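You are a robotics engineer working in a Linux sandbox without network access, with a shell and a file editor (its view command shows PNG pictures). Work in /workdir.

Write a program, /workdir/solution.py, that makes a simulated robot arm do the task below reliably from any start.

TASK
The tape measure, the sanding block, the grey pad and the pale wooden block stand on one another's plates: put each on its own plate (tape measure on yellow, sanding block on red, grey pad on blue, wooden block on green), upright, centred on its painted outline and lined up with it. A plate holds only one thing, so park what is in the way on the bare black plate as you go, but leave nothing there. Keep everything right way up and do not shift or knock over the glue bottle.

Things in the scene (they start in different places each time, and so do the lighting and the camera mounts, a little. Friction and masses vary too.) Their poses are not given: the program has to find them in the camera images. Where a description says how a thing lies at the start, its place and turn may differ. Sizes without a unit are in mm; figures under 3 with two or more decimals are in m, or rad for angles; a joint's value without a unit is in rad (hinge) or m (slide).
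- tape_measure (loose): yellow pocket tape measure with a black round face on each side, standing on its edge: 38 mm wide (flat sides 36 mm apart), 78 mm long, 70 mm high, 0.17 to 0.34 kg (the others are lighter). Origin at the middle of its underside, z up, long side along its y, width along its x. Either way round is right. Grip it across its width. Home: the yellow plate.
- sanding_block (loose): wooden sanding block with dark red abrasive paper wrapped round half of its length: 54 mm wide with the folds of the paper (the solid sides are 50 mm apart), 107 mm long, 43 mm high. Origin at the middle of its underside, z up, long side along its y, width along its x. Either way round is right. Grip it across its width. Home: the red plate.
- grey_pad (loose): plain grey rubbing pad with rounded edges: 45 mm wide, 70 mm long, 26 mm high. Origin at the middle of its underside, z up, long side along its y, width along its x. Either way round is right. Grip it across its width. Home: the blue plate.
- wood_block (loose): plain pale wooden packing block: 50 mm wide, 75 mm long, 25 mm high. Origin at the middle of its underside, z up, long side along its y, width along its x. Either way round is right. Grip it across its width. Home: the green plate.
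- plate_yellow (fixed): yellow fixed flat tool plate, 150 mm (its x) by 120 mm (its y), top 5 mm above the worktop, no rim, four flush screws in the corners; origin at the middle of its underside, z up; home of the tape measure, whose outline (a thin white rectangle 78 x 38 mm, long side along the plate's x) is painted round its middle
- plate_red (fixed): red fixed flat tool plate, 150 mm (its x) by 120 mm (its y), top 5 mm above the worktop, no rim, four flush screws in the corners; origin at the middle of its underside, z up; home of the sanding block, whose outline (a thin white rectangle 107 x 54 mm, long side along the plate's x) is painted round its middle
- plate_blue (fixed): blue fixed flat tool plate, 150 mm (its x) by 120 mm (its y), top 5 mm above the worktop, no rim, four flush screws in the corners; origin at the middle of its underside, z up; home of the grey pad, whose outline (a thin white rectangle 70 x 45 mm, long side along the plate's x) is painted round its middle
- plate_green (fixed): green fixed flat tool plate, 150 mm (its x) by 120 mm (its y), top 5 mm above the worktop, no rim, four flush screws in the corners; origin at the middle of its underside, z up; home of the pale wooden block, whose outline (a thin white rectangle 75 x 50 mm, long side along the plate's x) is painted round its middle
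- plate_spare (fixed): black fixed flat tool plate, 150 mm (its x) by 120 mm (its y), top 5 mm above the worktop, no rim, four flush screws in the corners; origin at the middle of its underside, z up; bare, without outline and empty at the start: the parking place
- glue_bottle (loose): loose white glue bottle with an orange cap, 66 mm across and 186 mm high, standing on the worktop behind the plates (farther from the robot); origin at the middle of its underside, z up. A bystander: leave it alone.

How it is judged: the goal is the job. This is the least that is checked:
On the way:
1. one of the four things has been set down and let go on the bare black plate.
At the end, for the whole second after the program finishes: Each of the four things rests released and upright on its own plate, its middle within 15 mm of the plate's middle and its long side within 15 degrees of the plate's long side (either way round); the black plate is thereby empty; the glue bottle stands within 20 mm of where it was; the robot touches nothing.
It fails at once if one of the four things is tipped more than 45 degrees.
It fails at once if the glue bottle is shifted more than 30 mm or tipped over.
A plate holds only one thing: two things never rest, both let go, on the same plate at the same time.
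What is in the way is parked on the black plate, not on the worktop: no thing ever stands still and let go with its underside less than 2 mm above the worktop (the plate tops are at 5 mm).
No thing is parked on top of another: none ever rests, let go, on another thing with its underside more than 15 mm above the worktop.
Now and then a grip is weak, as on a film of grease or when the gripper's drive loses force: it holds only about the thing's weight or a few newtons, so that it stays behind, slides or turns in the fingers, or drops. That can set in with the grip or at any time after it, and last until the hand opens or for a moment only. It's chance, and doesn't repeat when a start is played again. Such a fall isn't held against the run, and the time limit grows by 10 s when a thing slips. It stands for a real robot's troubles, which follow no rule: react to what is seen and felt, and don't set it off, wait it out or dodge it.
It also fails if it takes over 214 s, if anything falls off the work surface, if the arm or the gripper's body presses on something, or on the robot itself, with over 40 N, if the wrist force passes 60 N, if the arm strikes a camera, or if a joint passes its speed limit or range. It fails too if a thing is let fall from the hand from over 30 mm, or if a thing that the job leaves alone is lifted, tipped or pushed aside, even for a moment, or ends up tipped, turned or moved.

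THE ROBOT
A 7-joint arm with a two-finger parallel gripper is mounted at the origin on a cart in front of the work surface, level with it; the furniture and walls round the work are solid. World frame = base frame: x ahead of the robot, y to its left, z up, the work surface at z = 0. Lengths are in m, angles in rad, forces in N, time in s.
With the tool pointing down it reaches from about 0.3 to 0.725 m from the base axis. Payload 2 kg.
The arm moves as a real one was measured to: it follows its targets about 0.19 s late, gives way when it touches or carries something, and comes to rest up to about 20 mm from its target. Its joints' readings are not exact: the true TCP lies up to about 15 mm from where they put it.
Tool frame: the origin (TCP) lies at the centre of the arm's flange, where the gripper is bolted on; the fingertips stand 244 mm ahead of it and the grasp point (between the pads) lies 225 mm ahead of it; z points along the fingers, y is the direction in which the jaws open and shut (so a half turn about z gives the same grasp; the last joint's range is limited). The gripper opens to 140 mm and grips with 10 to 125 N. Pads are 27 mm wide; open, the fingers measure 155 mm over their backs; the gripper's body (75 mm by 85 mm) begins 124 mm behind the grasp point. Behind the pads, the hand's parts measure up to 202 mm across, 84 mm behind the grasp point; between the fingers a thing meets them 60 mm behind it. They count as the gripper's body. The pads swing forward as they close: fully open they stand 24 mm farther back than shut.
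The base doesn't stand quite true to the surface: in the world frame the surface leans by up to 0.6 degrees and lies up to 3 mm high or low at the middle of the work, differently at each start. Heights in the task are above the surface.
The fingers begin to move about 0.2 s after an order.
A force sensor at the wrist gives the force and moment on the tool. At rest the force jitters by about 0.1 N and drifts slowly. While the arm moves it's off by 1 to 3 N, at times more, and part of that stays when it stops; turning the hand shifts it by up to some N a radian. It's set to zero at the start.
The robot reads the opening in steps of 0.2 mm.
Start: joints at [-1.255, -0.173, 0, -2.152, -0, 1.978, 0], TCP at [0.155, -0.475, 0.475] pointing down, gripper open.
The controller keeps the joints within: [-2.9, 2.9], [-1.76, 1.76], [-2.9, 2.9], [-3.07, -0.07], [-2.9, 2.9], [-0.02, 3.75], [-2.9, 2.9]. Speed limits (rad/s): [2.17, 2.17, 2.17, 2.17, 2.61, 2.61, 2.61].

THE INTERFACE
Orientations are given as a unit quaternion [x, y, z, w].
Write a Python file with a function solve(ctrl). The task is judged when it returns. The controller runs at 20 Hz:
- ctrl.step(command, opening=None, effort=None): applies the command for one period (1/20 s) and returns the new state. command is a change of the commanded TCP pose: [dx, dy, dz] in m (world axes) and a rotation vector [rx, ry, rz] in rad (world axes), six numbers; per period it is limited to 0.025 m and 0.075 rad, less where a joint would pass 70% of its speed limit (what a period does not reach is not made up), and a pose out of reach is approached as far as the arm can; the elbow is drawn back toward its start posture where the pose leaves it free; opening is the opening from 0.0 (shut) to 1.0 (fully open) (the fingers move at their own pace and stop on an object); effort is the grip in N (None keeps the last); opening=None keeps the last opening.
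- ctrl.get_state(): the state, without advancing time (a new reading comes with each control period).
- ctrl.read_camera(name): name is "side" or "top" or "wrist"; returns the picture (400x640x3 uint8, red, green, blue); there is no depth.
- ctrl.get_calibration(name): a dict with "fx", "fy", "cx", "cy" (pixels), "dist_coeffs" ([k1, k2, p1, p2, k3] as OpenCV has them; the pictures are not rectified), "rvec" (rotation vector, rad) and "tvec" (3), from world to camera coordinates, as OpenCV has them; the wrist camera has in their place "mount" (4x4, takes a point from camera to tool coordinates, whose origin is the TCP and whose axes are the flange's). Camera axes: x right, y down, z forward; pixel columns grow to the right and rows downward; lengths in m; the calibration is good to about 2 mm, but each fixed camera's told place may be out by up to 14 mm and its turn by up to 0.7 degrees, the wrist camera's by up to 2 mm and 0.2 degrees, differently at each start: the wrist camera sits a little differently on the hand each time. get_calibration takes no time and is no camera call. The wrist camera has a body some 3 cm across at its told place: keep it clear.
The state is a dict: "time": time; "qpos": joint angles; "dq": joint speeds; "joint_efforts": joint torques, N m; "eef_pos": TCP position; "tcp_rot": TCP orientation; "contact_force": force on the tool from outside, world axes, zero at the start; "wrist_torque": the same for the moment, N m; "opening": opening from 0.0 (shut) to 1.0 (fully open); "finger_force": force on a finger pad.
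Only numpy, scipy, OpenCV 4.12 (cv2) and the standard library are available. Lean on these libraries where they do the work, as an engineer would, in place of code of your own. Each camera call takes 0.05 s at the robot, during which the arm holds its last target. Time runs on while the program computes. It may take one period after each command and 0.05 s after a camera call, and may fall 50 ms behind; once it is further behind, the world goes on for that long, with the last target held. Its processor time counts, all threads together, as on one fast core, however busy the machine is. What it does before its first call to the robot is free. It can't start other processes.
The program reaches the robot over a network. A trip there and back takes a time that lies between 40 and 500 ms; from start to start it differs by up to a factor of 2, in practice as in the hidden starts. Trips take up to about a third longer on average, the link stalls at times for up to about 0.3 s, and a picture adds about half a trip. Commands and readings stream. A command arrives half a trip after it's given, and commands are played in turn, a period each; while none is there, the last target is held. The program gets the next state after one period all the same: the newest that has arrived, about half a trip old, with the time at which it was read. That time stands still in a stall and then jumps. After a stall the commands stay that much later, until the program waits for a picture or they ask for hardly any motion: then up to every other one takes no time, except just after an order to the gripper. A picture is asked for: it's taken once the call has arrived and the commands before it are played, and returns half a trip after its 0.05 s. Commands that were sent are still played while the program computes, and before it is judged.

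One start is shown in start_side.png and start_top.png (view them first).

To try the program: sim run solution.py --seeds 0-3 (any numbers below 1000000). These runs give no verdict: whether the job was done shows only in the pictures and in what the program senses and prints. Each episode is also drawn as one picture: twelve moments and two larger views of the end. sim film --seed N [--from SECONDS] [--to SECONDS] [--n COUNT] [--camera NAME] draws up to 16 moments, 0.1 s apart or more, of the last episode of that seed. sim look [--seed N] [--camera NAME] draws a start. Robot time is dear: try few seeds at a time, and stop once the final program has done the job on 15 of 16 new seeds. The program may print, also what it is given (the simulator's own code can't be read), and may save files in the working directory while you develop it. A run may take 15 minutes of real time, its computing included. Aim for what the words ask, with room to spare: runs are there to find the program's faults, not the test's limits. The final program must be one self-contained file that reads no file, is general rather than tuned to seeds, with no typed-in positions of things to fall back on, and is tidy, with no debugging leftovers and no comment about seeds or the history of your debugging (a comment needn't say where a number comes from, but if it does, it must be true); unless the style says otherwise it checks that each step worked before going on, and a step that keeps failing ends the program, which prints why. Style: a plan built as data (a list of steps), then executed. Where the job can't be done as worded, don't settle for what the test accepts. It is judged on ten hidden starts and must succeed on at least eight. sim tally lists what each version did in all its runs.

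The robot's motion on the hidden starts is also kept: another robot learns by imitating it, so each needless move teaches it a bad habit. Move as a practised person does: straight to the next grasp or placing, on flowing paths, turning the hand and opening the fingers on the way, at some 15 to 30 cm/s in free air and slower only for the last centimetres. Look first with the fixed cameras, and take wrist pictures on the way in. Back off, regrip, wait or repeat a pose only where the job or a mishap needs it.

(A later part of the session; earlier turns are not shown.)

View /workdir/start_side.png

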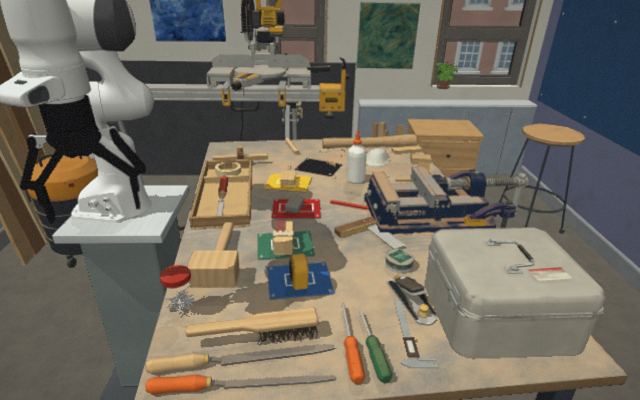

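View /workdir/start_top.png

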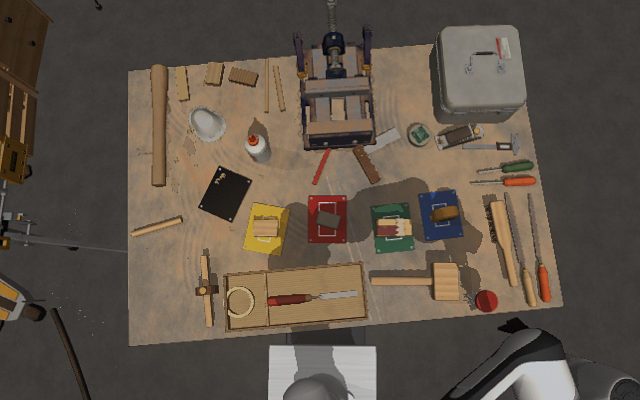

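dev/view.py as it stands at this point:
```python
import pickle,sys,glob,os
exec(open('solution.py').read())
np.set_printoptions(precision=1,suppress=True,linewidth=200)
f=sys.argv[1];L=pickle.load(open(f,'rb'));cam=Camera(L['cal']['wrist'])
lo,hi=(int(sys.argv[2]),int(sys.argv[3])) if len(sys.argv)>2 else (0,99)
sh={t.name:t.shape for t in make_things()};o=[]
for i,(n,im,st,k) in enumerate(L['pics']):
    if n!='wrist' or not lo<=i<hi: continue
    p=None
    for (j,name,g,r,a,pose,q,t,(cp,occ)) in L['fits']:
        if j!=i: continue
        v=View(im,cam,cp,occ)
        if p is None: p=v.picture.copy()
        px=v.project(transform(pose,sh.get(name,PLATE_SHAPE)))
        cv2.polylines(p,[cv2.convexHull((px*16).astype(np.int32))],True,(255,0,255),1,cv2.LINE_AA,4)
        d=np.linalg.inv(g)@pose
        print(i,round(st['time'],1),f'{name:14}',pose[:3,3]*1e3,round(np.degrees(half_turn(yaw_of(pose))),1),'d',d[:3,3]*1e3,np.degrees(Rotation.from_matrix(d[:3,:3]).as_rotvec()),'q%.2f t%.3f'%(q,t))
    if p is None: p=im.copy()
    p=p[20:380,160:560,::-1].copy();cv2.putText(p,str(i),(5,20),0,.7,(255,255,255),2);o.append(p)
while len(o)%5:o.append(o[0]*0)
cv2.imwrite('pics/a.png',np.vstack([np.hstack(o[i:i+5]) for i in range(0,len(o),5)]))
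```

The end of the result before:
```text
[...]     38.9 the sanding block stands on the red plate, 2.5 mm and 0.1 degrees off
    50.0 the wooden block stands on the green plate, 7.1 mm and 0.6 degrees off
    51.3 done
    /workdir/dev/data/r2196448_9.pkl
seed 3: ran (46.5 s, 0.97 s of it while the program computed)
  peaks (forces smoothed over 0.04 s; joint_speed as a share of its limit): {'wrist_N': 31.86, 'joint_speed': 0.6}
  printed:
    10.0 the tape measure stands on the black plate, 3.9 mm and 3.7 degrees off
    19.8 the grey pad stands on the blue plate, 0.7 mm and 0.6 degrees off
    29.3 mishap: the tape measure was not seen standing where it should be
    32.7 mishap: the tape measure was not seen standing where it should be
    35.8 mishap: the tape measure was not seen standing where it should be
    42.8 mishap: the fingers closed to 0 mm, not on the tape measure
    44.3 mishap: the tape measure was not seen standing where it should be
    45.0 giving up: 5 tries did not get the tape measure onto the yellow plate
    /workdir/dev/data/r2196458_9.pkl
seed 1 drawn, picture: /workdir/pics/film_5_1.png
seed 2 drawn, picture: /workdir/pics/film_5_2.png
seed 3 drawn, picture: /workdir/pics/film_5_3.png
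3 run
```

```bash
cd /workdir; python3 dev/view.py dev/data/r2196515_9.pkl;cp pics/a.png pics/b.png;  python3 dev/view.py dev/data/r2196458_9.pkl
```

View /workdir/pics/b.png

View /workdir/pics/a.png

```text
1 2.8 blue           [ 512.6 -356.2   15.2] -0.1 d [ 10.8 -38.3  10.2] [ 0.  0. -1.] q1.00 t0.020
1 2.8 tape measure   [ 513.8 -354.    15.2] 4.3 d [-0.6  0.   0. ] [ 0.   0.  -2.7] q0.79 t0.004
2 8.0 tape measure   [ 481.9 -197.    56.7] 89.1 d [-0.6 21.6 -2. ] [27.5 -0.  -0. ] q0.97 t0.004
2 8.0 black          [ 515.7 -196.    10.1] 0.1 d [ 5.6  6.3 -5. ] [ 0.   0.  -0.9] q1.00 t0.008
3 10.8 black          [ 516.1 -193.9    8.7] -0.1 d [ 0.5  2.1 -1.4] [ 0.   0.  -0.3] q1.00 t0.004
3 10.8 tape measure   [ 512.8 -196.1    8.7] -88.9 d [ -2.3 -14.6   0. ] [0.  0.  0.6] q0.80 t0.004
4 13.2 red            [568.7 -25.5  12.2] -3.7 d [1.5 1.  3.5] [ 0.   0.  -1.8] q1.00 t0.008
4 13.2 grey pad       [570.2 -20.6  12.2] 15.1 d [-0.5  0.1  0. ] [ 0.   0.  -1.7] q0.99 t0.006
5 17.1 grey pad       [ 503.2 -355.7   51.6] 88.3 d [-1.9  3.1 -0.2] [-0.1  0.   0. ] q1.00 t0.008
5 17.1 blue           [ 518.7 -350.2   12.7] 0.4 d [ 6.1  6.  -2.4] [0.  0.  0.5] q0.97 t0.004
6 18.8 blue           [ 516.1 -349.9   11.4] 0.2 d [-2.7  0.4 -1.3] [ 0.   0.  -0.1] q1.00 t0.004
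6 18.8 grey pad       [ 521.  -350.8   11.4] -88.9 d [-0.2 -4.   0. ] [0.  0.  0.5] q0.84 t0.008
7 21.8 green          [505.5 144.2   9.2] -2.1 d [0.5 0.2 0.7] [ 0.   0.  -0.6] q0.86 t0.010
7 21.8 sanding block  [504.5 141.6   9.2] 3.6 d [-1.9 -2.1  0. ] [0.  0.  0.1] q0.64 t0.004
8 25.8 sanding block  [574.9 -30.2  55.6] 88.1 d [-1.6 -4.2  3.4] [-3.  0. -0.] q0.90 t0.008
8 25.8 red            [570.2 -23.2  10.1] -3.7 d [ 1.3  2.4 -2.1] [0. 0. 0.] q1.00 t0.004
9 28.5 red            [569.4 -22.2   8.9] -3.3 d [-0.8  1.  -1.3] [0.  0.  0.3] q1.00 t0.004
9 28.5 sanding block  [572.8 -21.4   8.9] 87.2 d [ 0.4 -0.3  0. ] [0.  0.  0.9] q0.65 t0.004
10 31.2 yellow         [568.9 348.9  12.2] 12.3 d [ 3.3 -2.8  6.4] [ 0.   0.  -0.5] q0.96 t0.008
10 31.2 wooden block   [569.1 345.   12.2] -2.9 d [-1.9  0.3  0. ] [0.  0.  1.2] q0.97 t0.004
11 35.3 wooden block   [518.3 142.6  49.6] -89.7 d [-1.7 -3.5  1.9] [0.1 0.  0. ] q0.97 t0.008
11 35.3 green          [503.4 145.    9.6] -2.4 d [-2.1  0.7  0.4] [ 0.   0.  -0.3] q1.00 t0.004
12 37.6 green          [502.6 145.8   6.7] -2.0 d [-0.9  0.8 -2.9] [0.  0.  0.5] q1.00 t0.004
12 37.6 wooden block   [500.7 145.7   6.7] 88.3 d [ 0.8 -2.3  0. ] [0.  0.  0.8] q1.00 t0.004
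13 40.0 black          [ 517.  -192.4   10.5] 0.1 d [0.9 1.5 1.7] [0.  0.  0.3] q1.00 t0.004
13 40.0 tape measure   [ 515.8 -192.9   10.5] -89.5 d [ 1.6 -2.1  0. ] [ 0.   0.  -0.6] q0.79 t0.006
14 44.8 tape measure   [546.3 343.3  50.8] -77.8 d [-2.9 18.1  5.9] [27. -0. -0.] q0.87 t0.008
14 44.8 yellow         [568.6 346.3  12.5] 11.7 d [-0.8 -2.5  0.3] [ 0.   0.  -0.7] q0.98 t0.004
15 47.1 yellow         [564.2 349.7  11.4] 11.9 d [-3.6  4.2 -1.1] [0.  0.  0.2] q0.98 t0.008
15 47.1 tape measure   [561.8 347.6  11.4] -79.3 d [  1.  -12.4   0. ] [ 0.  0. -1.] q0.46 t0.004
16 49.1 tape measure   [532.3 303.4  11.4] -78.6 d [-36.3  25.5   0. ] [ 0.   0.  -0.4] q0.53 t0.191
17 50.4 yellow         [566.2 348.4  12.1] 11.9 d [ 1.7 -1.7  0.7] [ 0.  0. -0.] q0.97 t0.004
17 50.4 tape measure   [533.4 298.6  12.1] -78.3 d [-3.2  1.6  0. ] [0.  0.  0.4] q0.49 t0.008
18 51.9 tape measure   [506.6 342.8  12.1] 11.7 d [45.4 19.2  0. ] [  0.    0.  -89.7] q0.58 t0.192
19 54.4 yellow         [567.  351.7  14.2] 12.2 d [1.4 3.1 2.1] [0.  0.  0.4] q0.96 t0.004
19 54.4 tape measure   [518.  346.7  14.2] 11.5 d [10.5 -1.6  0. ] [ 0.   0.  -0.1] q0.62 t0.008
20 57.0 yellow         [564.2 352.   13.2] 12.2 d [-2.7  0.9 -1. ] [ 0.   0.  -0.1] q0.94 t0.008
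20 57.0 tape measure   [518.3 346.   13.2] 11.7 d [ 2.8 -1.6  0. ] [0.  0.  0.1] q0.53 t0.004
21 59.6 yellow         [564.8 351.2  13.2] 12.0 d [ 0.5 -0.9  0. ] [ 0.   0.  -0.2] q0.91 t0.004
21 59.6 tape measure   [519.3 346.9  13.2] 11.7 d [0.8 1.6 0. ] [0. 0. 0.] q0.43 t0.004
1 3.1 blue           [ 580.4 -378.    12.1] -1.0 d [ 0.5 -8.8  7.1] [ 0.   0.  -1.8] q0.92 t0.016
1 3.1 tape measure   [ 578.4 -383.2   12.1] 1.3 d [-0.3 -1.4  0. ] [ 0.   0.  -3.8] q0.88 t0.004
2 8.4 tape measure   [492.5 153.8  46. ] -86.1 d [-0.2 12.9 -8.7] [10.5  0.  -0. ] q0.95 t0.004
2 8.4 black          [528.1 159.1   6.9] 4.6 d [13.6 10.1 -5.3] [ 0.   0.  -1.1] q1.00 t0.008
3 10.3 black          [527.7 163.1   8.8] 4.4 d [-0.1  4.   1.9] [ 0.   0.  -0.2] q1.00 t0.004
3 10.3 tape measure   [529.4 159.5   8.8] -81.9 d [ -2.6 -13.1   0. ] [0.  0.  1.9] q0.78 t0.004
4 12.9 yellow         [534.9 -10.7   9.5] 1.2 d [-3.5 -2.5  0.8] [ 0.   0.  -1.3] q1.00 t0.008
4 12.9 grey pad       [532.7 -15.9   9.5] 6.2 d [-1.3 -0.2  0. ] [ 0.   0.  -0.9] q1.00 t0.004
5 17.1 grey pad       [ 579.  -375.    47.1] 86.7 d [-0.7  2.2  0.8] [ 1.1  0.  -0. ] q0.94 t0.008
5 17.1 blue           [ 584.4 -367.     9.6] -0.2 d [ 3.8 11.  -2.5] [0.  0.  0.8] q1.00 t0.004
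6 20.1 blue           [ 581.2 -368.3    8.1] -0.3 d [-3.2 -1.3 -1.5] [ 0.   0.  -0.2] q1.00 t0.008
6 20.1 grey pad       [ 580.5 -368.3    8.1] -89.8 d [-0.2  2.8  0. ] [0.  0.  0.5] q0.80 t0.004
7 23.4 black          [528.7 158.8   8.6] 4.2 d [ 0.7 -4.3 -0.2] [ 0.   0.  -0.1] q1.00 t0.004
7 23.4 tape measure   [527.5 154.3   8.6] -81.8 d [-0.5  2.9  0. ] [0.  0.  0.1] q0.80 t0.004
8 27.0 tape measure   [537.  -16.   45.6] -89.7 d [0.1 5.6 3.1] [7.7 0.  0. ] q0.55 t0.008
8 27.0 yellow         [534.2 -10.    9. ] 1.7 d [-0.7  0.7 -0.5] [0.  0.  0.5] q1.00 t0.004
9 29.6 yellow         [534.3 -10.1   5.6] 1.5 d [ 0.1 -0.1 -3.4] [ 0.   0.  -0.2] q1.00 t0.008
9 29.6 tape measure   [532.8  -9.6   5.6] -89.2 d [-0.4 -8.6  0. ] [ 0.   0.  -0.9] q0.40 t0.004
10 31.7 tape measure   [495.  -49.4   5.6] -88.6 d [-39.1  30.5   0. ] [ 0.   0.  -0.3] q0.71 t0.200
11 33.1 yellow         [535.7 -12.8   8.2] 1.8 d [ 1.3 -2.7  2.6] [0.  0.  0.3] q1.00 t0.004
11 33.1 tape measure   [494.7 -56.    8.2] -88.8 d [-3.9  1.8  0. ] [ 0.   0.  -0.2] q0.48 t0.008
12 34.7 tape measure   [492.1 -57.3   8.2] -88.9 d [-5.2  4.4  0. ] [ 0.   0.  -0.3] q0.51 t0.211
13 36.1 tape measure   [494.7 -56.4   8.2] -88.8 d [ 0.8 -2.6  0. ] [0.  0.  0.1] q0.49 t0.008
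14 37.7 tape measure   [492.9 -56.7   8.2] -88.9 d [ 0.6 -0.7  0. ] [0. 0. 0.] q0.51 t0.196
15 39.1 tape measure   [494.5 -56.8   8.2] -88.8 d [-0.1 -1.6  0. ] [0.  0.  0.1] q0.50 t0.004
16 44.6 tape measure   [492.8 -55.9   8.2] -88.6 d [0.9 1.6 0. ] [0.  0.  0.2] q0.39 t0.004
```

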